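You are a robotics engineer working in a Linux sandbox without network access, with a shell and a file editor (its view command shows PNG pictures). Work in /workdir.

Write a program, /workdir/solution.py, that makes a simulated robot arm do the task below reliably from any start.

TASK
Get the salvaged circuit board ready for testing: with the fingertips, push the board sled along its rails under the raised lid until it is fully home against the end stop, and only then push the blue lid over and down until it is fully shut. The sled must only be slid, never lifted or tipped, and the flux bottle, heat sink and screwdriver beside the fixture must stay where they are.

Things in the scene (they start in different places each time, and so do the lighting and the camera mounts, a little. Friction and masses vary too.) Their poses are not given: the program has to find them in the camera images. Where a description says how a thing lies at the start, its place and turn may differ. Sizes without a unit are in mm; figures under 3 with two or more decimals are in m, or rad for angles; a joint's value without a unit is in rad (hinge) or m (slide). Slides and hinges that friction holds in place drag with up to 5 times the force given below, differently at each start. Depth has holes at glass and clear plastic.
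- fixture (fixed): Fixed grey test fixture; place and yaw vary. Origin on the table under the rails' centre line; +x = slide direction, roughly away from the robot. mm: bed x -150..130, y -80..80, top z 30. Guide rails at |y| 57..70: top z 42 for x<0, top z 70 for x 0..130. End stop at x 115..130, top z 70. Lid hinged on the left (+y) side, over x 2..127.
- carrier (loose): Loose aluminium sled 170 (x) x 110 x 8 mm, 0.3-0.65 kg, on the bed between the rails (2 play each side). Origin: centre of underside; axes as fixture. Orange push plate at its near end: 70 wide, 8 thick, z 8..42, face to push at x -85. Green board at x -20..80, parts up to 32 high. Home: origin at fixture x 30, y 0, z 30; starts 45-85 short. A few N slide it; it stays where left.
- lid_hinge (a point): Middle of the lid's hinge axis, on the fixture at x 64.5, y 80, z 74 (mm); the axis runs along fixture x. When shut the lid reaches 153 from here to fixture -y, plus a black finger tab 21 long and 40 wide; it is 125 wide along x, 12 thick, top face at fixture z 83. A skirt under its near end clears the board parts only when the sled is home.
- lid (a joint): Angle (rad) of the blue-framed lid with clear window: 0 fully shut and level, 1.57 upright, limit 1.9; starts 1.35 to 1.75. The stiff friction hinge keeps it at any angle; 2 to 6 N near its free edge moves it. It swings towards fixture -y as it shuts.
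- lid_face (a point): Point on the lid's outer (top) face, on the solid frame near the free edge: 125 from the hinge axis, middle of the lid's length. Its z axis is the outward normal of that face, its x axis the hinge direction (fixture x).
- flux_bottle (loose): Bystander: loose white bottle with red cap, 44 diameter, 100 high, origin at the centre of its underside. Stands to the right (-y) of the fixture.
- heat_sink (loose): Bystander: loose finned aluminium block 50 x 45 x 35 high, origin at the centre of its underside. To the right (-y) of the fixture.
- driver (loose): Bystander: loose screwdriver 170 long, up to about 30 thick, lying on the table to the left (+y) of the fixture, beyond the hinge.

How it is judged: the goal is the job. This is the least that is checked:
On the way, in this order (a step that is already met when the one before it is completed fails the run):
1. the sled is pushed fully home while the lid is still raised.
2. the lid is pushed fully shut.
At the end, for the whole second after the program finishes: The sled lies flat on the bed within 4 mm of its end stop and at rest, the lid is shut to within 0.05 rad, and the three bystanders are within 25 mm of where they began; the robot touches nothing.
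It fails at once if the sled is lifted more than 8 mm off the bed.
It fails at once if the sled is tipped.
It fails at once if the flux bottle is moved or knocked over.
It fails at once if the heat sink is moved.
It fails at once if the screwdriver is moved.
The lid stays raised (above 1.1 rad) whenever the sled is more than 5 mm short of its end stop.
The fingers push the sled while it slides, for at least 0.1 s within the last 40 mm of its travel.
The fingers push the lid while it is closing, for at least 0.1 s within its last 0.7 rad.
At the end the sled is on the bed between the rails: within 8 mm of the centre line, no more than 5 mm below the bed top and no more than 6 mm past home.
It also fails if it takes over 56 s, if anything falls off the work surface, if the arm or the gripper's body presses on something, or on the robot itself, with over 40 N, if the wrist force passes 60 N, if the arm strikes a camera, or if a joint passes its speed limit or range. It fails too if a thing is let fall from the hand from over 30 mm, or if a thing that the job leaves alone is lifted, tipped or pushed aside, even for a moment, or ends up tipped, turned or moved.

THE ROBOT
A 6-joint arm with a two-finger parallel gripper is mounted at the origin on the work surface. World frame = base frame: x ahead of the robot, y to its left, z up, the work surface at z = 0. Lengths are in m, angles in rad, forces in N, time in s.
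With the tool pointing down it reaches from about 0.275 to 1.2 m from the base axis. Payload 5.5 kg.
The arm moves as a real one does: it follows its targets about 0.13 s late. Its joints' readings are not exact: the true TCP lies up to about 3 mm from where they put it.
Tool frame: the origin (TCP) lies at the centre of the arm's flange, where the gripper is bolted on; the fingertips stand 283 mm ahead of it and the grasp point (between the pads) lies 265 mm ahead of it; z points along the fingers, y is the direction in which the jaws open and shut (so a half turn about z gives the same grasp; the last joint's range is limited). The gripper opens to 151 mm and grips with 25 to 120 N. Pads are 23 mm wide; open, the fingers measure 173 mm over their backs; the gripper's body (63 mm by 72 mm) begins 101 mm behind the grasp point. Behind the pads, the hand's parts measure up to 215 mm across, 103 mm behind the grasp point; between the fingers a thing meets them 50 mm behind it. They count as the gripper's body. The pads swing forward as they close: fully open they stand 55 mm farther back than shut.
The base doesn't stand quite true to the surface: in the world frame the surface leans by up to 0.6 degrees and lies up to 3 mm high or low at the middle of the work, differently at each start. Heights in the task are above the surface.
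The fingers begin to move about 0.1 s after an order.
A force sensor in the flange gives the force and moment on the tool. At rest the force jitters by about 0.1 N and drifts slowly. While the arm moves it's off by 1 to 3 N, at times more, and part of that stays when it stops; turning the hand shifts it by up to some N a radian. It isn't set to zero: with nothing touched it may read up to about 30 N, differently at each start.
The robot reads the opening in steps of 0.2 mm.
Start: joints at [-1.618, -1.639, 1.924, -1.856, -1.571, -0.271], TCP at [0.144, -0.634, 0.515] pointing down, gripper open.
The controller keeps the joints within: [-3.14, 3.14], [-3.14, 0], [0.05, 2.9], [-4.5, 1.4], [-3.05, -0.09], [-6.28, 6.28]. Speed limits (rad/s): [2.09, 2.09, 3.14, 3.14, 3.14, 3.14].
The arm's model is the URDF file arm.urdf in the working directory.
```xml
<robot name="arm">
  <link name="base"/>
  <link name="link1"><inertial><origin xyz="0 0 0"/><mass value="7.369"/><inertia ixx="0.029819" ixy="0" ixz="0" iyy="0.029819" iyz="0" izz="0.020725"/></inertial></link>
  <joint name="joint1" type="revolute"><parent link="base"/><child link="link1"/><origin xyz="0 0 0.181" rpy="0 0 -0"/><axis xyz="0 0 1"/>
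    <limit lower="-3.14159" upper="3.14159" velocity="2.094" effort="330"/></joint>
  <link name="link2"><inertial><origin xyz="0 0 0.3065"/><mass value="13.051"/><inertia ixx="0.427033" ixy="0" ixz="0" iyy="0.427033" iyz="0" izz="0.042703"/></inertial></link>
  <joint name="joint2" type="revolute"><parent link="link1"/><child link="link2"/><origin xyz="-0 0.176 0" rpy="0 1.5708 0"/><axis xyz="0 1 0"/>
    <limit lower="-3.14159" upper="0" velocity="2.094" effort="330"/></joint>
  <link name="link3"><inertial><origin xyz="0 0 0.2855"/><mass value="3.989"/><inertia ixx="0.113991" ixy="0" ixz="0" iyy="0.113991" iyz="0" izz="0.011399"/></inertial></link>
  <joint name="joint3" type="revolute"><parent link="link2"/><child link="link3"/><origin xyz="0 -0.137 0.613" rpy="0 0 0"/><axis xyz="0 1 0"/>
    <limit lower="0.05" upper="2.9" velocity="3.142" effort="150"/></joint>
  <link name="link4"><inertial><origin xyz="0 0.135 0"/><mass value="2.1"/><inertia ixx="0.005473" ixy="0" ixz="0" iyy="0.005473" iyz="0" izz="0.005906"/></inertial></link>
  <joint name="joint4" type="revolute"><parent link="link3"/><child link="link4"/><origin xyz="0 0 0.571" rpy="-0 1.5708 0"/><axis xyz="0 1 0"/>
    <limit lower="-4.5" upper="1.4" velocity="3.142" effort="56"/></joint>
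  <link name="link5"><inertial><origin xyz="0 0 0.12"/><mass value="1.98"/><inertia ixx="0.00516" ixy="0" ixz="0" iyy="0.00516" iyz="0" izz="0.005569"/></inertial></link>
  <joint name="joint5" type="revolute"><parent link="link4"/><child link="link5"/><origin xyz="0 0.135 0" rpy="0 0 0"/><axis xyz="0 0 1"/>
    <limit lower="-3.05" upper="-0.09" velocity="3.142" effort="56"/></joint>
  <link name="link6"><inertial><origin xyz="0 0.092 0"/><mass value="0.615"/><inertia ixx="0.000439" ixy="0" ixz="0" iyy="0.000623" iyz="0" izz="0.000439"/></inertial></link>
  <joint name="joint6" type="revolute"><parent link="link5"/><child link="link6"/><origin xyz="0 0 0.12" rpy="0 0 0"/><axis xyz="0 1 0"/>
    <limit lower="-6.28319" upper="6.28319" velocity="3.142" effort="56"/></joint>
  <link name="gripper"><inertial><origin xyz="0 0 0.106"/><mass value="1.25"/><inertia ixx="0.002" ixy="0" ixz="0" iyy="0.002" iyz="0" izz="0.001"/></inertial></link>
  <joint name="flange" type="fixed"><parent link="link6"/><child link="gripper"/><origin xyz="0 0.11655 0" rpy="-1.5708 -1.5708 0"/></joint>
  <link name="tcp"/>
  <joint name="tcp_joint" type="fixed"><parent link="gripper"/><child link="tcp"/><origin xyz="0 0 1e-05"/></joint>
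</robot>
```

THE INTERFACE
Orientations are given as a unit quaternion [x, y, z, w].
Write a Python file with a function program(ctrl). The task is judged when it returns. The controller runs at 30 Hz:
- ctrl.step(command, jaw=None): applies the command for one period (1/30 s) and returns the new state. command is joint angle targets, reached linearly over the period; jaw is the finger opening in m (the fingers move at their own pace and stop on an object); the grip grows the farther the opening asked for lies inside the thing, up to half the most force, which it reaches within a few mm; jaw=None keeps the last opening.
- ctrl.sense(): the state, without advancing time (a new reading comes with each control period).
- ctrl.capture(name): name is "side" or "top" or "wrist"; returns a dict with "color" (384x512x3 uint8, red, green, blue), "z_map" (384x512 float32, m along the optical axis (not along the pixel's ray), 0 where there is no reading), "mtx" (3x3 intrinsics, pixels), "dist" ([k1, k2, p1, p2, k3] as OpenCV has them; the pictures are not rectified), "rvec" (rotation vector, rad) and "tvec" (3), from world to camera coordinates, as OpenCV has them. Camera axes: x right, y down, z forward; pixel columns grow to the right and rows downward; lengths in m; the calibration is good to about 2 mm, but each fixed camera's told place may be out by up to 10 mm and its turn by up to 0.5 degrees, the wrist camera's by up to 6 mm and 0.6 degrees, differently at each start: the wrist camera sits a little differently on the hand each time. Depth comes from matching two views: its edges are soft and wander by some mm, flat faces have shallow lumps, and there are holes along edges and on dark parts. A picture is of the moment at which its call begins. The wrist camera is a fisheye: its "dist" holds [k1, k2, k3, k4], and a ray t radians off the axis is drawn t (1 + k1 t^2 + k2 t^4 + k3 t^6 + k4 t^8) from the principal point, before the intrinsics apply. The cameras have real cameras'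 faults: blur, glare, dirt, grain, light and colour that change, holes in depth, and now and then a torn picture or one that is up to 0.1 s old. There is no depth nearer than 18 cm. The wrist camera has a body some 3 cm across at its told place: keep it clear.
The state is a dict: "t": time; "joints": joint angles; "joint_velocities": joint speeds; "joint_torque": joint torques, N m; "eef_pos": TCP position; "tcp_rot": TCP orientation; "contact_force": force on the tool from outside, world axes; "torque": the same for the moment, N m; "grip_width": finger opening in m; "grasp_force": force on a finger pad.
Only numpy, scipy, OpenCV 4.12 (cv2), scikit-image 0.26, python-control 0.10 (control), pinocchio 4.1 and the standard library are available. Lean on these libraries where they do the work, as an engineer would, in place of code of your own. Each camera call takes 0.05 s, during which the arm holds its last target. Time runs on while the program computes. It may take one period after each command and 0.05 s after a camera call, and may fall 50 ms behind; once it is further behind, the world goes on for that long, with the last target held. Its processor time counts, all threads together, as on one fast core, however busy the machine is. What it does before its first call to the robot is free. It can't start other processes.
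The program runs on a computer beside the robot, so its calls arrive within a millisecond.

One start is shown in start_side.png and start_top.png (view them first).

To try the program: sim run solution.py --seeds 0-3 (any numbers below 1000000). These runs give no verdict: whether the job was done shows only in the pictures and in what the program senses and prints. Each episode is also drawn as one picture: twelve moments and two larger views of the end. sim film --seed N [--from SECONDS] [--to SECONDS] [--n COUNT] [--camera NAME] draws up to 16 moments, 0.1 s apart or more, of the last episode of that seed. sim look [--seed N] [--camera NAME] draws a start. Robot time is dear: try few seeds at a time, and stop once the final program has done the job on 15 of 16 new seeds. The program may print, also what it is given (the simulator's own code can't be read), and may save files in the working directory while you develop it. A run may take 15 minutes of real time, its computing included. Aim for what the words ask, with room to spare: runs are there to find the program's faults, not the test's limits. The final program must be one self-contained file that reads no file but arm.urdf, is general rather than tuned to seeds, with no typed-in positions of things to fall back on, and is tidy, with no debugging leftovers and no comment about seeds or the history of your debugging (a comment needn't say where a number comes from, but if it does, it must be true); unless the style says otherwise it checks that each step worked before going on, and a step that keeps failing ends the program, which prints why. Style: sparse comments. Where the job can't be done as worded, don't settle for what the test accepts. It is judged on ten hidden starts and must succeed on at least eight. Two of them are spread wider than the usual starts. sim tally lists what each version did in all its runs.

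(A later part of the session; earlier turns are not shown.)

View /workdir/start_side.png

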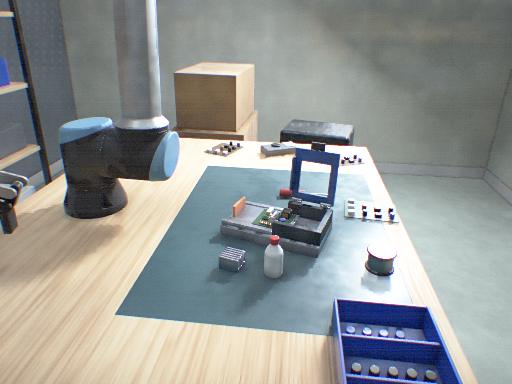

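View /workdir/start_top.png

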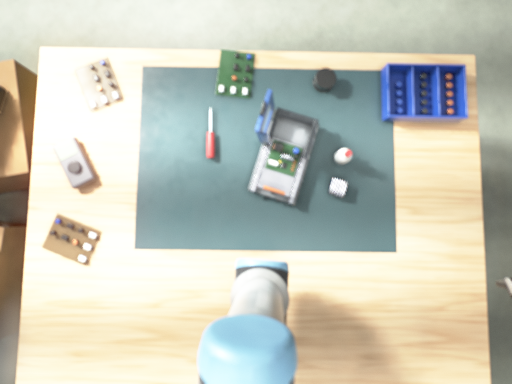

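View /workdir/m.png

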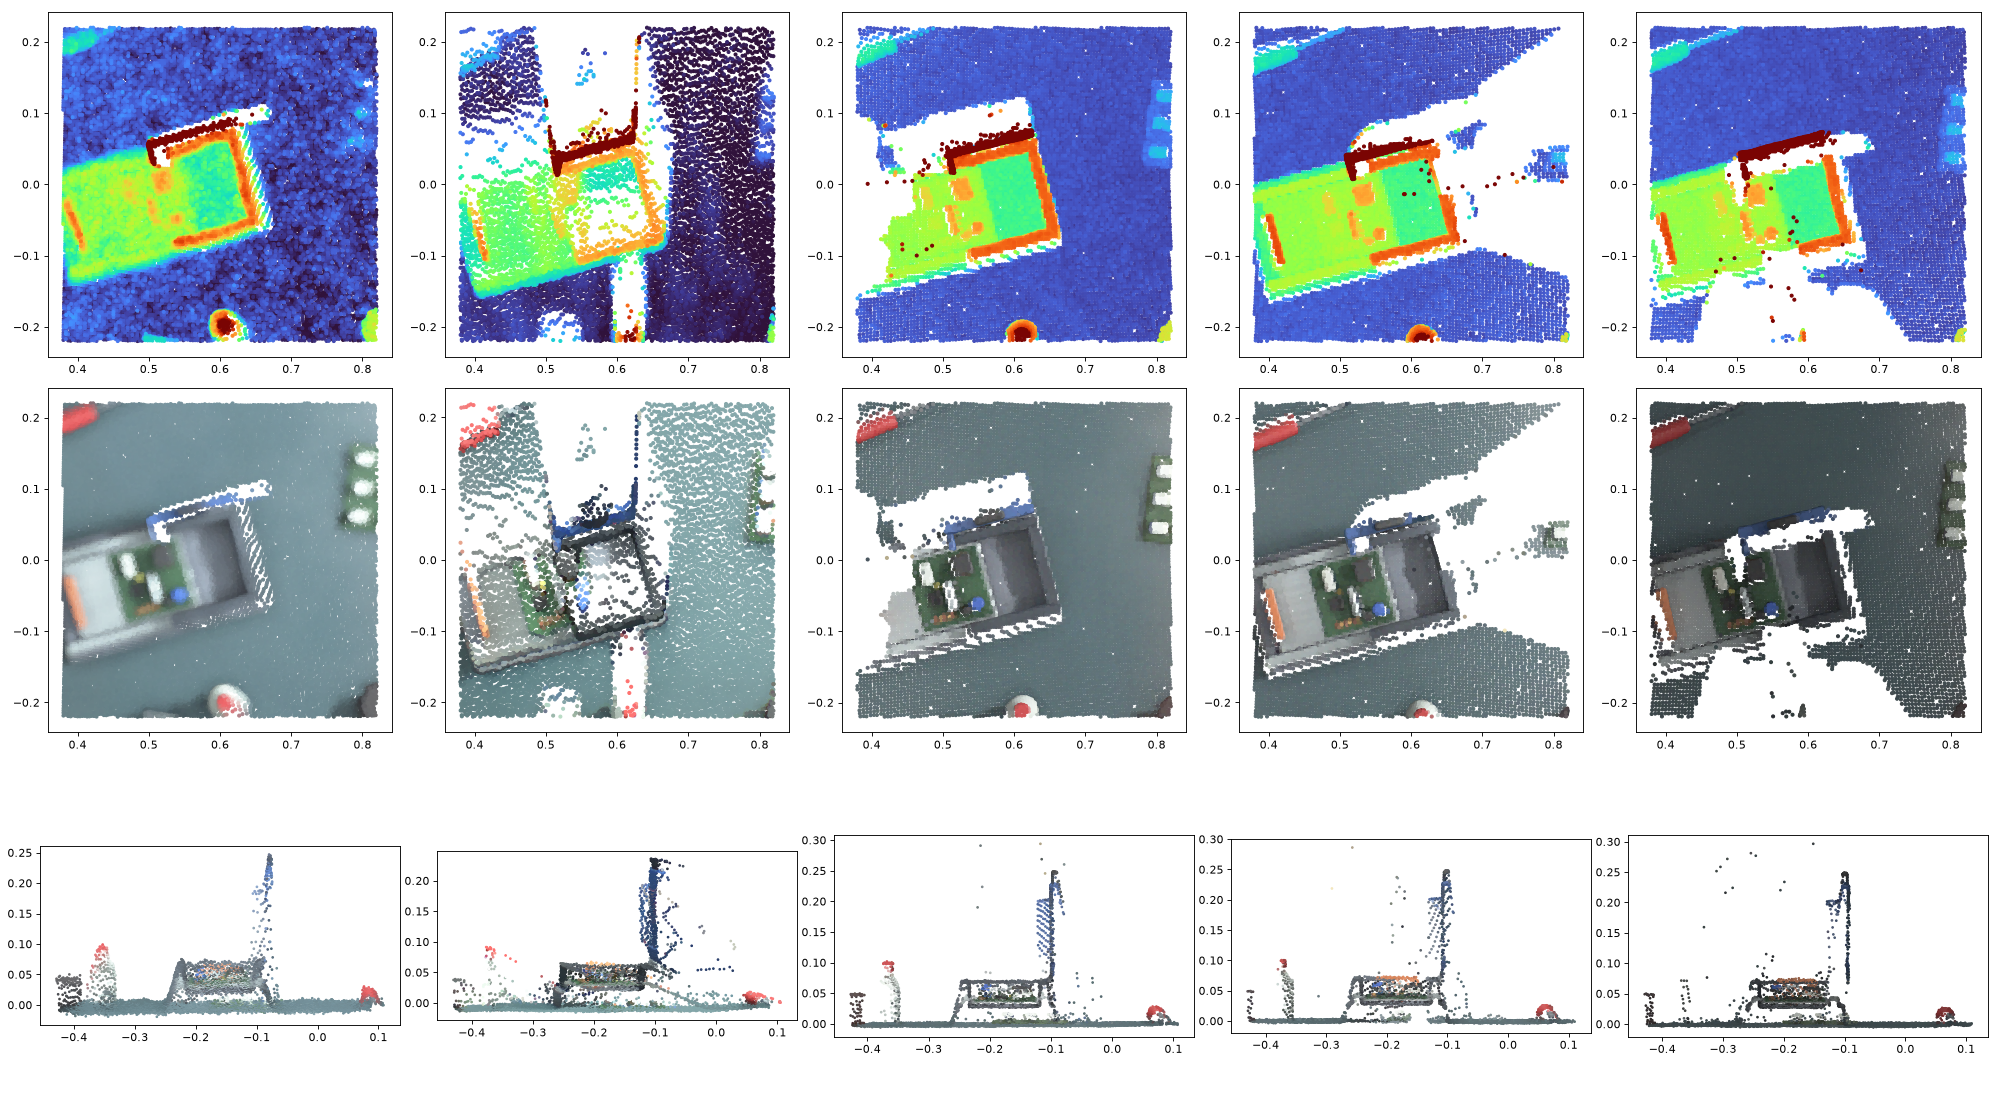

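```bash
cd /workdir; cat > solution.py <<'E'
"""Push the board sled home along its rails, then push the fixture's lid shut.

Depth images are fitted with a box model of the fixture, sled and lid. Both pushes are made
with the shut fingertips, end on a rise in force, and are then checked with the wrist camera.
"""
from dataclasses import dataclass, replace

import cv2
import numpy as np
import pinocchio as pin
from scipy.optimize import least_squares
from scipy.spatial.transform import Rotation

DT = 1 / 30
TIME_LIMIT = 56.0
ATTEMPTS = 3


def boxes(*rows):
    """Rows of (x0, x1, y0, y1, z0, z1) in mm, as an array [box, axis, low/high] in m."""
    return np.array(rows, float).reshape(-1, 3, 2) / 1000


FIXTURE_BOXES = boxes((-150, 130, -80, 80, 0, 30), (115, 130, -70, 70, 0, 70),
                      (-150, 0, 57, 70, 0, 42), (-150, 0, -70, -57, 0, 42),
                      (0, 130, 57, 70, 0, 70), (0, 130, -70, -57, 0, 70))
SLED_BOXES = boxes((-85, 85, -55, 55, 0, 8), (-85, -77, -35, 35, 0, 42))
# Lid frame: origin on the hinge, axes as the fixture's when the lid is shut.
LID_BOXES = boxes((-62.5, 62.5, -153, 0, -3, 9), (-20, 20, -174, -153, 1, 9))
SLED_HOME = np.array([0.030, 0.0, 0.030])
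PLATE_FACE_X = -0.085
HINGE = np.array([0.0645, 0.080, 0.074])
LID_FACE_Z = 0.009

SEARCH_AREA = np.array([[0.20, 1.05], [-0.55, 0.55]])
CELL = 0.005

# The leading edge of the shut fingertips, in the tool frame: both pushes touch with it.
NOSE = pin.SE3(np.eye(3), np.array([0.0115, 0.0, 0.283]))
HOVER_Z = 0.31
SLED_PUSH_Z = 0.047
SLED_PUSH_LEAN = 0.07
LID_PUSH_RADIUS = 0.138

SLED_HOME_TOL = 0.003
LID_SHUT_TOL = 0.025
LID_RAISED = 1.15


class StepFailed(Exception):
    pass


def rot(axis, angle):
    return pin.utils.rotate(axis, float(angle))


def pose(position, rotation=np.eye(3)):
    return pin.SE3(rotation, np.array(position, float))


def to_local(frame, points):
    return (points - frame.translation) @ frame.rotation


def lid_frame(angle):
    return pose(HINGE, rot("x", -angle))


def sled_frame(gap):
    return pose(SLED_HOME - [gap, 0, 0])


# Perception

@dataclass
class Scene:
    frame: pin.SE3  # fixture to world
    gap: float      # how far the sled is short of home
    lid: float


def point_cloud(shot, fisheye):
    rows, cols = np.nonzero(shot["z_map"] > 0)
    mtx, dist = np.asarray(shot["mtx"], float), np.ravel(shot["dist"]).astype(float)
    if fisheye:
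        rays = (np.c_[cols, rows] - mtx[:2, 2]) / np.diag(mtx)[:2]
        radius = np.maximum(np.linalg.norm(rays, axis=1), 1e-9)
        angles = np.linspace(0, 1.2, 400)
        drawn = angles * np.polyval(np.r_[dist[::-1], 1], angles ** 2)
        rays *= (np.tan(np.interp(radius, drawn, angles, right=np.nan)) / radius)[:, None]
    else:
        rays = cv2.undistortPoints(np.c_[cols, rows].astype(float)[:, None], mtx, dist)[:, 0]
    points = np.c_[rays, np.ones(len(rays))] * shot["z_map"][rows, cols][:, None]
    points = (points - np.ravel(shot["tvec"])) @ Rotation.from_rotvec(np.ravel(shot["rvec"])).as_matrix()
    inside = np.all((points[:, :2] > SEARCH_AREA[:, 0]) & (points[:, :2] < SEARCH_AREA[:, 1]), axis=1)
    return points[inside & (points[:, 2] > -0.05) & (points[:, 2] < 0.27)]


def fit_table(points):
    """A frame close to the world frame whose xy plane is the work surface."""
    points = points[::4]
    design = np.c_[points[:, :2], np.ones(len(points))]
    plane = np.array([0, 0, np.median(points[:, 2])])
    for band in (0.02, 0.01, 0.005, 0.004):
        near = np.abs(design @ plane - points[:, 2]) < band
        plane = np.linalg.lstsq(design[near], points[near, 2], rcond=None)[0]
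    return pose([0, 0, plane[2]], pin.exp3(np.array([plane[1], -plane[0], 0])))


def search_fixture(points):
    """Rough x, y and yaw of the open fixture, by matching height maps in the table frame."""
    low = points[points[:, 2] < 0.09]
    grid = dict(bins=np.round(np.ptp(SEARCH_AREA, axis=1) / CELL).astype(int), range=SEARCH_AREA)
    count = np.histogram2d(low[:, 0], low[:, 1], **grid)[0]
    height = np.histogram2d(low[:, 0], low[:, 1], weights=low[:, 2], **grid)[0] / np.maximum(count, 1)
    height, seen = height.astype(np.float32), (count > 0).astype(np.float32)

    axis = np.arange(-42, 43) * CELL
    cells = np.stack(np.meshgrid(axis, axis, indexing="ij"), axis=-1)
    solids = np.vstack([FIXTURE_BOXES, SLED_BOXES[:1] + sled_frame(0.065).translation[:, None]])

    def covered(xy, box, margin=0.0):
        return np.all((xy > box[:2, 0] - margin) & (xy < box[:2, 1] + margin), axis=-1)

    def correlate(image, kernel):
        return cv2.filter2D(image, -1, kernel.astype(np.float32), borderType=cv2.BORDER_CONSTANT)

    found = []
    for yaw in np.radians(np.arange(-60, 61, 4)):
        xy = cells @ rot("z", yaw)[:2, :2]
        model = np.max([covered(xy, box) * box[2, 1] for box in solids], axis=0)
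        window = covered(xy, FIXTURE_BOXES[0], 0.03)
        weight = correlate(seen, window)
        error = correlate(height ** 2, window) - 2 * correlate(height, model) + correlate(seen, model ** 2)
        error = np.where(weight > 0.5 * window.sum(), error / np.maximum(weight, 1), np.inf)
        cell = np.unravel_index(np.argmin(error), error.shape)
        found.append((error[cell], *(SEARCH_AREA[:, 0] + (np.array(cell) + 0.5) * CELL), yaw))
    error, x, y, yaw = min(found)
    if error > 0.018 ** 2:
        raise StepFailed("nothing in view is shaped like the fixture")
    return x, y, yaw


def box_distance(points, solids):
    """Signed distance from each point to a union of boxes."""
    excess = np.abs(points.T[None] - solids.mean(axis=2)[..., None]) - np.diff(solids, axis=2) / 2
    outside = np.sqrt(np.sum(np.maximum(excess, 0) ** 2, axis=1))
    return np.min(outside + np.minimum(excess.max(axis=1), 0), axis=0)


def fit_joint(points, frame_at, solids, values, name):
    """The joint value that lays a moving part's boxes on the given points."""
    def distance(value):
        return box_distance(to_local(frame_at(value), points), solids)

    if len(points) >= 15:
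        start = min(values, key=lambda value: np.minimum(np.abs(distance(value)), 0.006).sum())
        fit = least_squares(lambda p: distance(p[0]), [start], loss="cauchy", f_scale=0.002, max_nfev=15)
        if np.sum(np.abs(fit.fun) < 0.003) >= 15:
            return fit.x[0]
    raise StepFailed(f"the {name} cannot be seen")


def thin(points, count):
    return points[np.linspace(0, len(points) - 1, min(count, len(points))).astype(int)]


def fit_scene(points, prior=None):
    """Fit the fixture, sled and lid to a cloud, starting from a prior scene or from a search."""
    table = fit_table(points)
    points = to_local(table, points)
    if prior is None:
        params = search_fixture(points)
    else:
        start = table.actInv(prior.frame)
        params = (*start.translation[:2], pin.rpy.matrixToRpy(start.rotation)[2])

    def placed(p):
        return pose([p[0], p[1], 0], rot("z", p[2]))

    x, y, z = to_local(placed(params), points).T
    near = points[(np.abs(x + 0.01) < 0.165) & (np.abs(y) < 0.105) & (z > 0.012) & (z < 0.09)]
    if len(near) < 500:
        raise StepFailed("the fixture is out of view")
    near = thin(near, 2500)
    gap, lid = (0.065, 1.55) if prior is None else (prior.gap, prior.lid)

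    def distance(p):
        local = to_local(placed(p), near)
        return np.min([box_distance(local, FIXTURE_BOXES),
                       box_distance(to_local(sled_frame(gap), local), SLED_BOXES),
                       box_distance(to_local(lid_frame(lid), local), LID_BOXES)], axis=0)

    for scale in (0.006, 0.002):
        fit = least_squares(distance, params, loss="cauchy", f_scale=scale, max_nfev=15,
                            x_scale=[1, 1, 8], ftol=1e-4)
        params = fit.x
        local = to_local(placed(params), points)
        x, y, z = local.T
        on_lid = (np.abs(x - HINGE[0]) < 0.07) & (x > 0.018) & (y > -0.10) & (y < 0.16) & (z > 0.076)
        on_lid &= np.hypot(y - HINGE[1], z - HINGE[2]) > 0.06
        lid = fit_joint(thin(local[on_lid], 400), lid_frame, LID_BOXES, np.arange(0, 1.95, 0.03), "lid")
        on_plate = (x > -0.16) & (x < -0.035) & (np.abs(y) < 0.03) & (z > 0.060) & (z < 0.08)
        gap = fit_joint(local[on_plate], sled_frame, SLED_BOXES[1:], np.arange(-0.004, 0.11, 0.002), "push plate")
    if np.mean(np.abs(distance(params)) < 0.004) < 0.55:
        raise StepFailed("the fixture model does not fit the depth image")
    return Scene(table * placed(params), gap, lid)


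def capture_cloud(ctrl, camera):
    """Median of three pictures, which outvotes a torn or stale one."""
    shots = [ctrl.capture(camera) for _ in range(3)]
    depth = np.median([shot["z_map"] for shot in shots], axis=0)
    points = point_cloud({**shots[-1], "z_map": depth}, fisheye=camera == "wrist")
    if len(points) < 2000:
        raise StepFailed(f"the {camera} camera gives too little depth")
    return points


def retry(action):
    for remaining in reversed(range(ATTEMPTS)):
        try:
            return action()
        except StepFailed:
            if not remaining:
                raise
E
cat > dev/t1.py <<'E'
import sys,pickle,time; sys.path.insert(0,'.')
from solution import *
o=pickle.load(open('data/g0.pkl','rb'))
for i in (0,3,6,8,10):
    c=o[i];t=time.process_time();P=point_cloud(c,c['name']=='wrist');t1=time.process_time()
    try:
        s=fit_scene(P);print(i,s.frame.translation.round(4),np.degrees(pin.rpy.matrixToRpy(s.frame.rotation)).round(2),s.gap,s.lid,t1-t,time.process_time()-t1)
    except StepFailed as e: print(i,e)
E
OMP_NUM_THREADS=1 python3 dev/t1.py
```

```text
0 [ 0.5167 -0.0248 -0.0026] [ 0.52  0.46 15.64] 0.07009032476147972 1.5950514802618891 0.05457183500000007 0.6308790579999999
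3 [ 0.5162 -0.0249 -0.0025] [ 0.52  0.49 15.4 ] 0.06966718578733977 1.5992002449699465 0.04356501800000001 0.5628277720000001
6 the push plate cannot be seen
8 [ 5.286e-01 -4.520e-02 -5.000e-04] [-0.18  0.1  14.79] 0.07385622797023217 1.5674089941818978 0.025847586000000256 0.554235077
10 [ 5.214e-01 -4.470e-02 -4.000e-04] [-0.1   0.34 14.44] 0.07338754126767046 1.5686776210337652 0.018597734999999727 0.41388649300000013
```

```bash
cd /workdir; cat >> solution.py <<'E'


# Motion

def ease(u):
    return u ** 3 * (10 - 15 * u + 6 * u ** 2)


def nose_pose(frame, position, yaw, lean=0.0):
    """Hand pointing down with its camera side facing `yaw`; `lean` swings the tips to that side."""
    return frame * pose(position, rot("z", yaw) @ rot("y", -lean) @ rot("x", np.pi))


class Arm:
    def __init__(self):
        self.model = pin.buildModelFromUrdf("arm.urdf")
        self.data = self.model.createData()
        self.tcp = self.model.getFrameId("tcp")

    def attach(self, ctrl):
        self.ctrl = ctrl
        self.state = ctrl.sense()
        self.q = np.array(self.state["joints"], float)

    def nose(self, q):
        pin.framesForwardKinematics(self.model, self.data, q)
        return self.data.oMf[self.tcp] * NOSE

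    def solve(self, nose, q):
        goal = nose * NOSE.inverse()
        for _ in range(60):
            pin.framesForwardKinematics(self.model, self.data, q)
            error = pin.log6(self.data.oMf[self.tcp].actInv(goal)).vector
            if np.linalg.norm(error) < 1e-5:
                if np.all(q > self.model.lowerPositionLimit + 0.03) and np.all(q < self.model.upperPositionLimit - 0.03):
                    return q
                break
            jacobian = pin.computeFrameJacobian(self.model, self.data, q, self.tcp, pin.LOCAL)
            step = np.linalg.solve(jacobian.T @ jacobian + 1e-6 * np.eye(6), jacobian.T @ error)
            q = q + step * min(1.0, 0.3 / np.abs(step).max())
        raise StepFailed(f"the arm cannot reach {nose.translation.round(3)}")

    def force(self):
        return np.array(self.state["contact_force"])

    def command(self, q):
        if np.any(np.abs(q - self.q) > 0.85 * self.model.velocityLimit * DT):
            raise StepFailed("the motion would be too fast for a joint")
        self.q = q
        self.state = self.ctrl.step(q, 0.0)

    def place(self, nose):
        self.command(self.solve(nose, self.q))

    def hold(self, seconds):
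        """Stand still and return the force reading at the end."""
        forces = []
        for _ in range(round(seconds / DT)):
            self.command(self.q)
            forces.append(self.force())
        return np.mean(forces[-3:], axis=0)

    def swing(self, nose):
        """Joint-space move, for use above everything on the table."""
        bearing = np.arctan2(nose.translation[1], nose.translation[0]) - 0.3
        yaw = np.arctan2(nose.rotation[1, 0], nose.rotation[0, 0])
        roll = (bearing - yaw + np.pi / 2) % (2 * np.pi) - np.pi / 2
        start, goal = self.q, self.solve(nose, np.array([bearing, -1.7, 1.9, -1.7, -1.57, roll]))
        seconds = 0.3 + 1.875 * np.max(np.abs(goal - start) / (0.7 * self.model.velocityLimit))
        for u in np.linspace(0, 1, round(seconds / DT) + 1)[1:]:
            self.command(start + (goal - start) * ease(u))

    def move(self, nose, speed=0.25, guard=None):
        """Straight move of the fingertips. It is given up if the force changes by `guard`."""
        start, rest = self.nose(self.q), self.force()
        shift = nose.translation - start.translation
        turn = pin.log3(start.rotation.T @ nose.rotation)
        seconds = 0.35 + max(np.linalg.norm(shift) / speed, np.linalg.norm(turn) / 1.0)
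        for u in ease(np.linspace(0, 1, round(seconds / DT) + 1)[1:]):
            self.place(pose(start.translation + u * shift, start.rotation @ pin.exp3(u * turn)))
            if guard and np.linalg.norm(self.force() - rest) > guard:
                self.move(start, speed)
                raise StepFailed("the hand met something on its way in")


class Push:
    """A push along a path that ends at a hard stop.

    `path(s)` gives the nose pose and the push direction at a distance s short of the stop.
    """
    CREEP_ZONE = 0.012
    CREEP_SPEED = 0.006
    OVERTRAVEL = 0.012
    ACCELERATION = 0.08

    def __init__(self, name, path, speed, seat_force, max_force):
        self.name, self.path, self.speed = name, path, speed
        self.seat_force, self.max_force = seat_force, max_force
        self.drag = None

    def run(self, arm, start):
        """Push until the force rises well above the drag, back off, and return where that ended."""
        rest = arm.hold(0.4)
        s, speed, loads = start, 0.0, []
        while s > -self.OVERTRAVEL:
            braking = np.sqrt(2 * self.ACCELERATION * max(s - self.CREEP_ZONE, 0))
            speed = min(speed + self.ACCELERATION * DT, self.speed, max(braking, self.CREEP_SPEED))
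            s -= speed * DT
            nose, direction = self.path(s)
            arm.place(nose)
            force = arm.force() - rest
            load = -force @ direction
            if s > self.CREEP_ZONE:
                loads.append(load)
            elif self.drag is None:
                self.drag = max(np.median(loads[-15:]), 0.0)
            if np.linalg.norm(force) > self.max_force:
                break
            if s <= self.CREEP_ZONE and load > self.drag + self.seat_force:
                break
        print(f"{self.name}: push ended {1000 * s:.1f} mm short of the expected stop at {load:.1f} N")
        return nose, direction


# The job

def observe(arm, scene, yaw, prior=True):
    """Fit the scene from above, with the hand set back so that it does not hide the fixture."""
    position = np.array([-0.01, -0.03, HOVER_Z]) - rot("z", yaw) @ [0.09, 0, 0]
    arm.swing(nose_pose(scene.frame, position, yaw))
    arm.hold(0.4)
    return retry(lambda: fit_scene(capture_cloud(arm.ctrl, "wrist"), scene if prior else None))


def survey(arm):
    """Averaging two wrist views half a turn apart cancels the camera's sideways mounting error."""
    rough = retry(lambda: fit_scene(capture_cloud(arm.ctrl, "top")))
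    far = observe(arm, rough, np.pi, prior=False)
    near = observe(arm, far, 0.0, prior=False)
    if np.linalg.norm(pin.log6(far.frame.actInv(near.frame)).vector * [1, 1, 1, 0.5, 0.5, 0.5]) > 0.04:
        raise StepFailed("two views disagree about where the fixture is")
    return Scene(pin.SE3.Interpolate(far.frame, near.frame, 0.5), (far.gap + near.gap) / 2, (far.lid + near.lid) / 2)


def above(nose, back=(0, 0, 0)):
    position = nose.translation + back
    return pose([*position[:2], HOVER_Z], nose.rotation)


def push_sled_home(arm, scene):
    def path(s):
        position = [SLED_HOME[0] + PLATE_FACE_X - s, 0, SLED_PUSH_Z]
        return nose_pose(scene.frame, position, 0.0, SLED_PUSH_LEAN), scene.frame.rotation[:, 0]

    push = Push("sled", path, speed=0.035, seat_force=8.0, max_force=30.0)
    for _ in range(ATTEMPTS):
        if scene.lid < LID_RAISED:
            raise StepFailed(f"the lid is not raised ({scene.lid:.2f} rad)")
        start = max(scene.gap, 0) + 0.018
        ready = path(start)[0]
        arm.move(above(ready))
        arm.move(ready, speed=0.18, guard=15.0)
        nose, direction = push.run(arm, start)
        clear = pose(nose.translation - 0.015 * direction, nose.rotation)
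        arm.move(clear, speed=0.06)
        arm.move(above(clear))
        seen = observe(arm, scene, 0.0)
        scene = replace(scene, gap=seen.gap, lid=seen.lid)
        print(f"sled: seen {1000 * scene.gap:.1f} mm short of home, lid at {scene.lid:.2f} rad")
        if scene.gap < SLED_HOME_TOL:
            return scene
    raise StepFailed("the sled will not go home")


def push_lid_shut(arm, scene):
    def path(s):
        angle = s / LID_PUSH_RADIUS
        lid = lid_frame(angle)
        # The hand turns less than the lid does, so only the nose edge meets the lid's frame.
        nose = nose_pose(scene.frame, lid.act(np.array([0, -LID_PUSH_RADIUS, LID_FACE_Z])), -np.pi / 2, 0.68 * angle - 0.15)
        return nose, -scene.frame.rotation @ lid.rotation[:, 2]

    push = Push("lid", path, speed=0.05, seat_force=8.0, max_force=48.0)
    for _ in range(ATTEMPTS):
        start = max(scene.lid, 0) * LID_PUSH_RADIUS + 0.025
        ready, direction = path(start)
        arm.move(above(ready, -0.03 * direction))
        arm.move(ready, speed=0.18, guard=15.0)
        nose, direction = push.run(arm, start)
        clear = pose(nose.translation - 0.02 * direction, nose.rotation)
        arm.move(clear, speed=0.06)
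        arm.move(above(clear, -0.03 * direction))
        seen = observe(arm, replace(scene, lid=0.0), -np.pi / 2)
        scene = replace(scene, gap=seen.gap, lid=seen.lid)
        print(f"lid: seen at {scene.lid:.3f} rad, sled {1000 * scene.gap:.1f} mm short of home")
        if scene.lid < LID_SHUT_TOL:
            return scene
    raise StepFailed("the lid will not shut")


def program(ctrl):
    arm = Arm()
    arm.attach(ctrl)
    try:
        scene = survey(arm)
        print(f"fixture at {scene.frame.translation.round(3)}, sled {1000 * scene.gap:.0f} mm short of home, "
              f"lid at {scene.lid:.2f} rad")
        scene = push_sled_home(arm, scene)
        push_lid_shut(arm, scene)
        print("done: the sled is home and the lid is shut")
    except StepFailed as error:
        print(f"stopped: {error}")
E
cat > dev/wrap.py <<'E'

import pickle as _pk, os as _os
_program=program
class _Log:
    def __init__(s,c): s.c=c; s.steps=[]; s.caps=[]
    def sense(s): return s.c.sense()
    def step(s,q,jaw=None):
        st=s.c.step(q,jaw); s.steps.append((np.array(q),st)); return st
    def capture(s,n):
        c=s.c.capture(n); c['name']=n; c['t']=s.steps[-1][1]['t'] if s.steps else 0; s.caps.append(c); return c
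_fit=fit_scene
_scenes=[]
def fit_scene(p,prior=None):
    s=_fit(p,prior); _scenes.append((s.frame.homogeneous.copy(),s.gap,s.lid))
    print('  fit',(1000*s.frame.translation).round(1),np.degrees(pin.rpy.matrixToRpy(s.frame.rotation)).round(2),round(s.gap*1000,1),round(s.lid,3)); return s
def program(ctrl):
    l=_Log(ctrl)
    try: _program(l)
    finally:
        f=f'data/r{len(_os.listdir("data"))}.pkl'; print(f)
        _pk.dump(dict(steps=l.steps,caps=l.caps,scenes=_scenes),open(f,'wb'))
E
cat > dev/plot.py <<'E'
import sys,pickle,numpy as np,matplotlib; matplotlib.use('Agg'); import matplotlib.pyplot as plt
sys.path.insert(0,'.')
from solution import *
fs=sys.argv[1:];f,ax=plt.subplots(len(fs),2,figsize=(20,4*len(fs)),squeeze=False);arm=Arm()
for a,fn in zip(ax,fs):
    d=pickle.load(open(fn,'rb'));T=pin.SE3.Interpolate(pin.SE3(d['scenes'][1][0]),pin.SE3(d['scenes'][2][0]),.5)
    t=np.array([s['t'] for q,s in d['steps']]);F=np.array([s['contact_force'] for q,s in d['steps']]);F=(F-F[0])@T.rotation
    P=to_local(T,np.array([arm.nose(np.array(s['joints'])).translation.copy() for q,s in d['steps']]))
    a[0].plot(t,F);a[0].plot(t,np.linalg.norm(F,axis=1),'k',lw=.5);a[0].grid();a[1].plot(t,P*1000);a[1].set_ylim(-200,350);a[1].grid();a[0].set_title(fn)
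plt.tight_layout();plt.savefig('m.png',dpi=90)
E
cat solution.py dev/wrap.py > dev/run.py; sim run dev/run.py --seeds 1-2
```

```text
seed 1: ran (33.67 s, 1.19 s of it while the program computed)
  peaks (forces smoothed over 0.04 s; joint_speed as a share of its limit): {'wrist_N': 23.08, 'joint_speed': 0.8}
  printed:
      fit [516.7 -25.1  -2.6] [ 0.54  0.48 15.14] 69.9 1.602
      fit [529.4 -43.7  -1.1] [-0.15  0.07 14.73] 72.5 1.571
      fit [ 5.222e+02 -4.040e+01 -3.000e-01] [ 0.06  0.35 14.71] 74.2 1.568
    fixture at [ 0.526 -0.042 -0.001], sled 73 mm short of home, lid at 1.57 rad
    sled: push ended 1.1 mm short of the expected stop at 11.0 N
      fit [ 5.219e+02 -4.070e+01 -3.000e-01] [ 0.06  0.34 14.99] 0.4 1.566
    sled: seen 0.4 mm short of home, lid at 1.57 rad
    lid: push ended -1.3 mm short of the expected stop at 10.8 N
      fit [ 5.286e+02 -3.700e+01 -4.000e-01] [ 0.12  0.04 15.29] 2.3 -0.002
    lid: seen at -0.002 rad, sled 2.3 mm short of home
    done: the sled is home and the lid is shut
    data/r2.pkl
seed 2: ran (33.65 s, 1.27 s of it while the program computed)
  peaks (forces smoothed over 0.04 s; joint_speed as a share of its limit): {'wrist_N': 24.31, 'joint_speed': 0.71}
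  printed:
      fit [528.9  35.4   3.7] [  0.56  -0.21 -13.62] 57.6 1.439
      fit [529.4  35.1   0.6] [  0.75  -0.24 -15.15] 60.8 1.456
      fit [517.8  26.4   1.1] [  0.18  -0.32 -15.16] 59.4 1.455
    fixture at [0.524 0.031 0.001], sled 60 mm short of home, lid at 1.46 rad
    sled: push ended 1.3 mm short of the expected stop at 12.3 N
      fit [517.5  26.3   1.1] [  0.17  -0.32 -15.34] -1.1 1.456
    sled: seen -1.1 mm short of home, lid at 1.46 rad
    lid: push ended -3.5 mm short of the expected stop at 16.2 N
      fit [519.   37.2   0.8] [  0.48   0.   -15.24] -0.6 -0.007
    lid: seen at -0.007 rad, sled -0.6 mm short of home
    done: the sled is home and the lid is shut
    data/r1.pkl
seed 1 drawn, picture: /workdir/pics/film_3_1.png
seed 2 drawn, picture: /workdir/pics/film_3_2.png
2 run
```

```bash
cd /workdir; python3 dev/plot.py data/r2.pkl data/r1.pkl
```

View /workdir/m.png

View /workdir/pics/film_3_1.png

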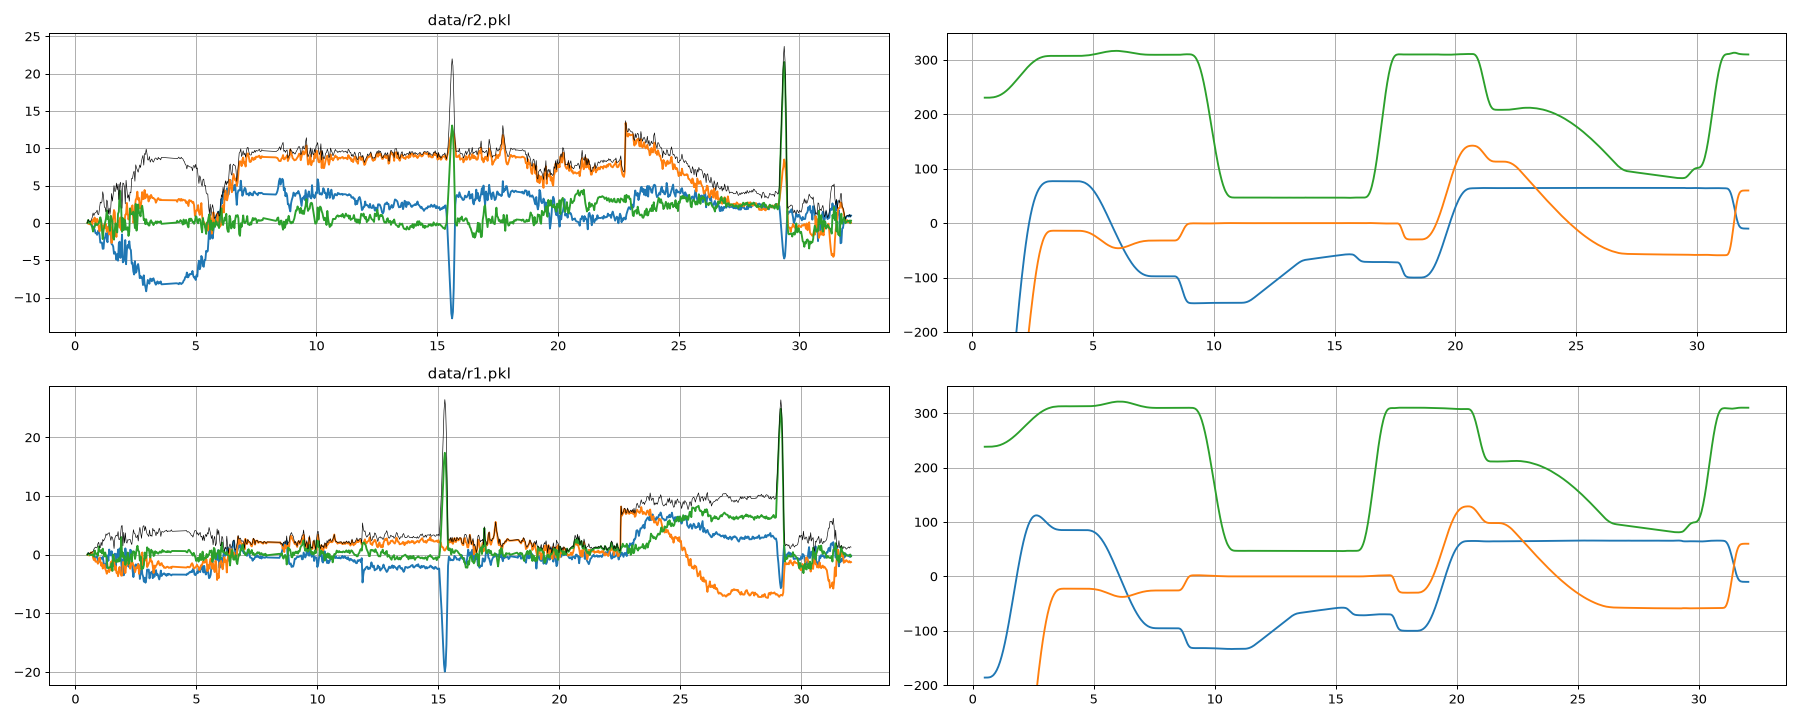

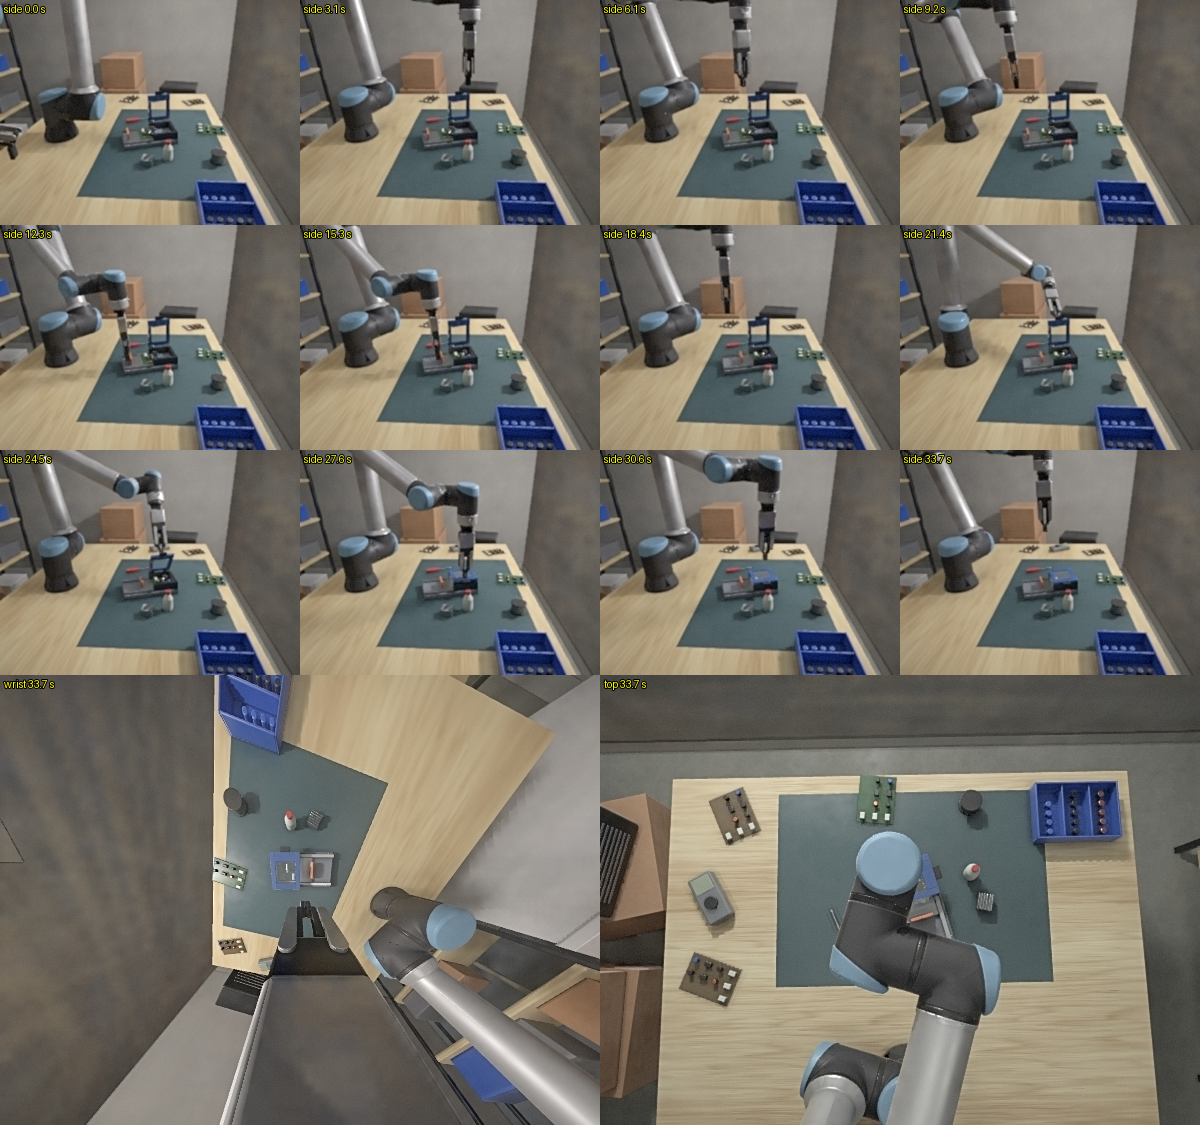

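```bash
cd /workdir; python3 - <<'E'
s=open('solution.py').read()
a=s.index('    def move(self'); b=s.index('# The job')
s=s[:a]+'''    def line(self, nose, seconds):
        start = self.nose(self.q)
        shift = nose.translation - start.translation
        turn = pin.log3(start.rotation.T @ nose.rotation)
        path = [self.q]
        for u in profile(seconds):
            path.append(self.solve(pose(start.translation + u * shift, start.rotation @ pin.exp3(u * turn)), path[-1]))
        return np.array(path)

    def move(self, nose, speed=0.25, guard=None):
        """Straight move of the fingertips. It is undone if the force changes by `guard`."""
        start, rest = self.nose(self.q), self.force()
        seconds = 0.35 + max(np.linalg.norm(nose.translation - start.translation) / speed,
                             np.linalg.norm(pin.log3(start.rotation.T @ nose.rotation)))
        path = self.line(nose, seconds)
        excess = np.max(np.abs(np.diff(path, axis=0)) / (self.speed_limit * DT))
        if excess > 1:
            path = self.line(nose, seconds * excess)
        for q in path[1:]:
            self.command(q)
            if guard and np.linalg.norm(self.force() - rest) > guard:
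                self.move(start, speed)
                raise StepFailed("the hand met something on its way in")


class Push:
    """A push along a path that ends at a hard stop.

    `path(s)` gives the nose pose, and the outward normal of the pushed face, at a distance s
    short of the stop.
    """
    ACCELERATION = 0.08
    CREEP_ZONE = 0.012
    CREEP_SPEED = 0.004
    OVERTRAVEL = 0.012
    SHEAR_DEADBAND = 6.0
    SHEAR_GAIN = 0.00025  # m/s per N
    MAX_YIELD = 0.006

    def __init__(self, name, path, speed, max_force):
        self.name, self.path, self.speed, self.max_force = name, path, speed, max_force
        self.drag = None

    def run(self, arm, start, seat_force):
        """Push until the load is `seat_force` above the drag, then back off the face."""
        rest = arm.hold(0.4)
        s, speed, give, loads = start, 0.0, np.zeros(3), []
        while s > -self.OVERTRAVEL:
            braking = np.sqrt(2 * self.ACCELERATION * max(s - self.CREEP_ZONE, 0))
            speed = min(speed + self.ACCELERATION * DT, self.speed, max(braking, self.CREEP_SPEED))
            s -= speed * DT
            nose, normal = self.path(s)
            give -= normal * (give @ normal)
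            nose = shifted(nose, give)
            arm.place(nose)

            force = arm.force() - rest
            load = force @ normal
            if np.linalg.norm(force) > self.max_force:
                break
            if s > self.CREEP_ZONE:
                loads.append(load)
            elif self.drag is None:
                self.drag = max(np.median(loads[-15:]), 0.0)
            elif load > self.drag + seat_force:
                break

            # Yielding along the face keeps fingertip friction from adding to the wrist load.
            shear = force - load * normal
            give = limited(give + (shear - limited(shear, self.SHEAR_DEADBAND)) * self.SHEAR_GAIN * DT, self.MAX_YIELD)
        print(f"{self.name}: push ended {1000 * s:.1f} mm short of the expected stop, at {load:.1f} N")
        arm.move(shifted(nose, 0.02 * normal), speed=0.06)
        arm.move(at_hover(shifted(nose, 0.04 * normal)))


'''+s[b:]
s=s.replace('''def ease(u):
    return u ** 3 * (10 - 15 * u + 6 * u ** 2)
''','''def profile(seconds):
    """Minimum-jerk progress from 0 to 1, one value per control period."""
    u = np.linspace(0, 1, round(seconds / DT) + 1)[1:]
    return u ** 3 * (10 - 15 * u + 6 * u ** 2)


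def limited(vector, length):
    return vector * length / max(np.linalg.norm(vector), length)


def shifted(nose, shift):
    return pose(nose.translation + shift, nose.rotation)


def at_hover(nose):
    return pose([*nose.translation[:2], HOVER_Z], nose.rotation)
''')
s=s.replace('''    def __init__(self):
        self.model = pin.buildModelFromUrdf("arm.urdf")
        self.data = self.model.createData()
        self.tcp = self.model.getFrameId("tcp")

    def attach(self, ctrl):
''','''    def __init__(self, ctrl):
        self.model = pin.buildModelFromUrdf("arm.urdf")
        self.data = self.model.createData()
        self.tcp = self.model.getFrameId("tcp")
        self.speed_limit = 0.65 * self.model.velocityLimit
''')
s=s.replace('''(0.7 * self.model.velocityLimit))
        for u in np.linspace(0, 1, round(seconds / DT) + 1)[1:]:
            self.command(start + (goal - start) * ease(u))''','''self.speed_limit)
        for u in profile(seconds):
            self.command(start + (goal - start) * u)''')
s=s.replace('''                if np.all(q > self.model.lowerPositionLimit + 0.03) and np.all(q < self.model.upperPositionLimit - 0.03):
''','''                if np.min([q - self.model.lowerPositionLimit, self.model.upperPositionLimit - q]) > 0.03:
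''')
a=s.index('def above(')
s=s[:a]+'''def seat_forces(arm):
    """One force for each attempt at a push, for as long as there is time for an attempt."""
    for force in SEAT_FORCES:
        if arm.state["t"] > LAST_ATTEMPT_TIME:
            raise StepFailed("there is no time for another push")
        yield force


def push_sled_home(arm, scene):
    def path(s):
        position = [SLED_HOME[0] + PLATE_FACE_X - s, 0, SLED_PUSH_Z]
        return nose_pose(scene.frame, position, 0.0, SLED_PUSH_LEAN), -scene.frame.rotation[:, 0]

    push = Push("sled", path, speed=0.035, max_force=30.0)
    for seat_force in seat_forces(arm):
        if scene.lid < LID_RAISED:
            raise StepFailed(f"the lid is not raised ({scene.lid:.2f} rad)")
        start = max(scene.gap, 0) + 0.018
        ready, _ = path(start)
        arm.move(at_hover(ready))
        arm.move(ready, speed=0.18, guard=15.0)
        push.run(arm, start, seat_force)
        seen = observe(arm, scene, 0.0)
        scene = replace(seen, frame=scene.frame)
        print(f"sled: seen {1000 * scene.gap:.1f} mm short of home, lid at {scene.lid:.2f} rad")
        if scene.gap < SLED_HOME_TOL:
            return scene
    raise StepFailed("the sled will not go home")


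def push_lid_shut(arm, scene):
    def path(s):
        angle = s / LID_PUSH_RADIUS
        lid = lid_frame(angle)
        contact = lid.act(np.array([0, -LID_PUSH_RADIUS, LID_FACE_Z]))
        # The hand leans towards the lid's free edge throughout, so only the nose touches.
        lean = 0.68 * angle - 0.15
        return nose_pose(scene.frame, contact, -np.pi / 2, lean), scene.frame.rotation @ lid.rotation[:, 2]

    push = Push("lid", path, speed=0.05, max_force=48.0)
    for seat_force in seat_forces(arm):
        start = max(scene.lid, 0) * LID_PUSH_RADIUS + 0.025
        ready, normal = path(start)
        arm.move(at_hover(shifted(ready, 0.03 * normal)))
        arm.move(ready, speed=0.18, guard=15.0)
        push.run(arm, start, seat_force)
        seen = observe(arm, replace(scene, lid=0.0), -np.pi / 2)
        scene = replace(seen, frame=scene.frame)
        print(f"lid: seen at {scene.lid:.3f} rad, sled {1000 * scene.gap:.1f} mm short of home")
        if scene.lid < LID_SHUT_TOL:
            return scene
    raise StepFailed("the lid will not shut")


def program(ctrl):
    arm = Arm(ctrl)
    try:
        scene = survey(arm)
        print(f"fixture at {scene.frame.translation.round(3)}, sled {1000 * scene.gap:.0f} mm short of home, "
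              f"lid at {scene.lid:.2f} rad")
        scene = push_sled_home(arm, scene)
        scene = push_lid_shut(arm, scene)
        if scene.gap > SLED_MOVED_TOL:
            raise StepFailed("the lid is shut but the sled no longer looks home")
        print("done: the sled is home and the lid is shut")
    except StepFailed as error:
        print(f"stopped: {error}")
'''
s=s.replace('TIME_LIMIT = 56.0\nATTEMPTS = 3\n','LAST_ATTEMPT_TIME = 46.0\nLOOK_ATTEMPTS = 3\n').replace('range(ATTEMPTS)','range(LOOK_ATTEMPTS)')
s=s.replace('LID_PUSH_RADIUS = 0.138\n','LID_PUSH_RADIUS = 0.138\nSEAT_FORCES = (6.0, 9.0, 12.0)\n').replace('SLED_HOME_TOL = 0.003\n','SLED_HOME_TOL = 0.003\nSLED_MOVED_TOL = 0.005\n')
open('solution.py','w').write(s)
E
sed -i 's/arm=Arm()/arm=Arm(type("C",(),{"sense":lambda s:{"joints":[0]*6}})())/' dev/plot.py
cat > dev/reach.py <<'E'
import sys,io,contextlib,itertools; sys.path.insert(0,'.')
import solution as S, numpy as np
class C:
    def __init__(s): s.q=[np.array([-1.618,-1.639,1.924,-1.856,-1.571,-0.271])]
    def sense(s): return dict(t=len(s.q)/30,joints=s.q[-1],contact_force=np.zeros(3))
    def step(s,q,j): s.q.append(q); return s.sense()
S.capture_cloud=lambda *a:None
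for x,y,yaw,lid in itertools.product((.44,.48,.78),(-.25,0,.25),(-.6,0,.6),(1.8,)):
    T=S.pose([x,y,0],S.rot('z',yaw)); seq=iter([(.09,lid)]*3+[(0,lid),(0,0)])
    S.fit_scene=lambda *a:S.Scene(T,*next(seq))
    c=C();o=io.StringIO()
    with contextlib.redirect_stdout(o): S.program(c)
    q=np.array(c.q);arm=S.Arm(c)
    P=S.to_local(T,np.array([arm.nose(k).translation.copy() for k in q[:220]]));n=np.hypot(P[:,0]-.06,P[:,1]-.08)<.16
    print(x,y,yaw,'t %.1f'%(len(q)/30),'v %.2f'%(abs(np.diff(q,axis=0))*30/arm.model.velocityLimit).max(),'q3 %.2f'%q[:,2].max(),'q5',q[:,4].min().round(2),q[:,4].max().round(2),'zmin %.3f'%P[n,2].min(),o.getvalue().splitlines()[-1][:50])
E
python3 dev/reach.py
```

```text
0.44 -0.25 -0.6 t 41.2 v 0.65 q3 2.66 q5 -2.48 -1.38 zmin 0.303 done: the sled is home and the lid is shut
0.44 -0.25 0 t 41.5 v 0.65 q3 2.60 q5 -2.73 -1.45 zmin 0.303 done: the sled is home and the lid is shut
0.44 -0.25 0.6 t 20.7 v 0.58 q3 2.45 q5 -1.57 -1.5 zmin 0.301 stopped: the arm cannot reach [ 0.387 -0.191  0.31
0.44 0 -0.6 t 41.2 v 0.65 q3 2.66 q5 -2.25 -1.36 zmin 0.306 done: the sled is home and the lid is shut
0.44 0 0 t 41.5 v 0.65 q3 2.70 q5 -2.48 -1.4 zmin 0.306 done: the sled is home and the lid is shut
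0.44 0 0.6 t 43.3 v 0.65 q3 2.65 q5 -2.71 -1.46 zmin 0.306 done: the sled is home and the lid is shut
0.44 0.25 -0.6 t 41.2 v 0.60 q3 2.48 q5 -2.05 -1.38 zmin 0.306 done: the sled is home and the lid is shut
0.44 0.25 0 t 41.1 v 0.65 q3 2.61 q5 -2.3 -1.36 zmin 0.307 done: the sled is home and the lid is shut
0.44 0.25 0.6 t 41.2 v 0.64 q3 2.65 q5 -2.56 -1.4 zmin 0.307 done: the sled is home and the lid is shut
0.48 -0.25 -0.6 t 41.2 v 0.65 q3 2.62 q5 -2.48 -1.38 zmin 0.304 done: the sled is home and the lid is shut
0.48 -0.25 0 t 41.0 v 0.64 q3 2.57 q5 -2.73 -1.44 zmin 0.303 done: the sled is home and the lid is shut
0.48 -0.25 0.6 t 20.7 v 0.58 q3 2.42 q5 -1.57 -1.5 zmin 0.301 stopped: the arm cannot reach [ 0.432 -0.125  0.31
0.48 0 -0.6 t 41.1 v 0.65 q3 2.63 q5 -2.26 -1.36 zmin 0.305 done: the sled is home and the lid is shut
0.48 0 0 t 41.3 v 0.65 q3 2.68 q5 -2.5 -1.39 zmin 0.306 done: the sled is home and the lid is shut
0.48 0 0.6 t 42.2 v 0.65 q3 2.62 q5 -2.74 -1.46 zmin 0.306 done: the sled is home and the lid is shut
0.48 0.25 -0.6 t 41.1 v 0.60 q3 2.42 q5 -2.07 -1.38 zmin 0.306 done: the sled is home and the lid is shut
0.48 0.25 0 t 41.1 v 0.64 q3 2.58 q5 -2.32 -1.36 zmin 0.307 done: the sled is home and the lid is shut
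0.48 0.25 0.6 t 41.0 v 0.65 q3 2.62 q5 -2.59 -1.4 zmin 0.307 done: the sled is home and the lid is shut
0.78 -0.25 -0.6 t 40.8 v 0.64 q3 2.18 q5 -2.47 -1.36 zmin 0.308 done: the sled is home and the lid is shut
0.78 -0.25 0 t 40.2 v 0.65 q3 2.18 q5 -2.75 -1.4 zmin 0.308 done: the sled is home and the lid is shut
0.78 -0.25 0.6 t 40.0 v 0.59 q3 2.34 q5 -2.54 -1.48 zmin 0.307 done: the sled is home and the lid is shut
0.78 0 -0.6 t 22.4 v 0.60 q3 2.19 q5 -1.6 -1.57 zmin 0.308 stopped: the arm cannot reach [0.923 0.103 0.31 ]
0.78 0 0 t 40.7 v 0.64 q3 2.27 q5 -2.62 -1.38 zmin 0.308 done: the sled is home and the lid is shut
0.78 0 0.6 t 40.1 v 0.59 q3 2.20 q5 -2.76 -1.44 zmin 0.308 done: the sled is home and the lid is shut
0.78 0.25 -0.6 t 22.7 v 0.60 q3 2.03 q5 -1.63 -1.57 zmin 0.308 stopped: the arm cannot reach [0.879 0.34  0.31 ]
0.78 0.25 0 t 40.8 v 0.65 q3 2.18 q5 -2.46 -1.36 zmin 0.309 done: the sled is home and the lid is shut
0.78 0.25 0.6 t 40.3 v 0.65 q3 2.18 q5 -2.75 -1.4 zmin 0.309 done: the sled is home and the lid is shut
```

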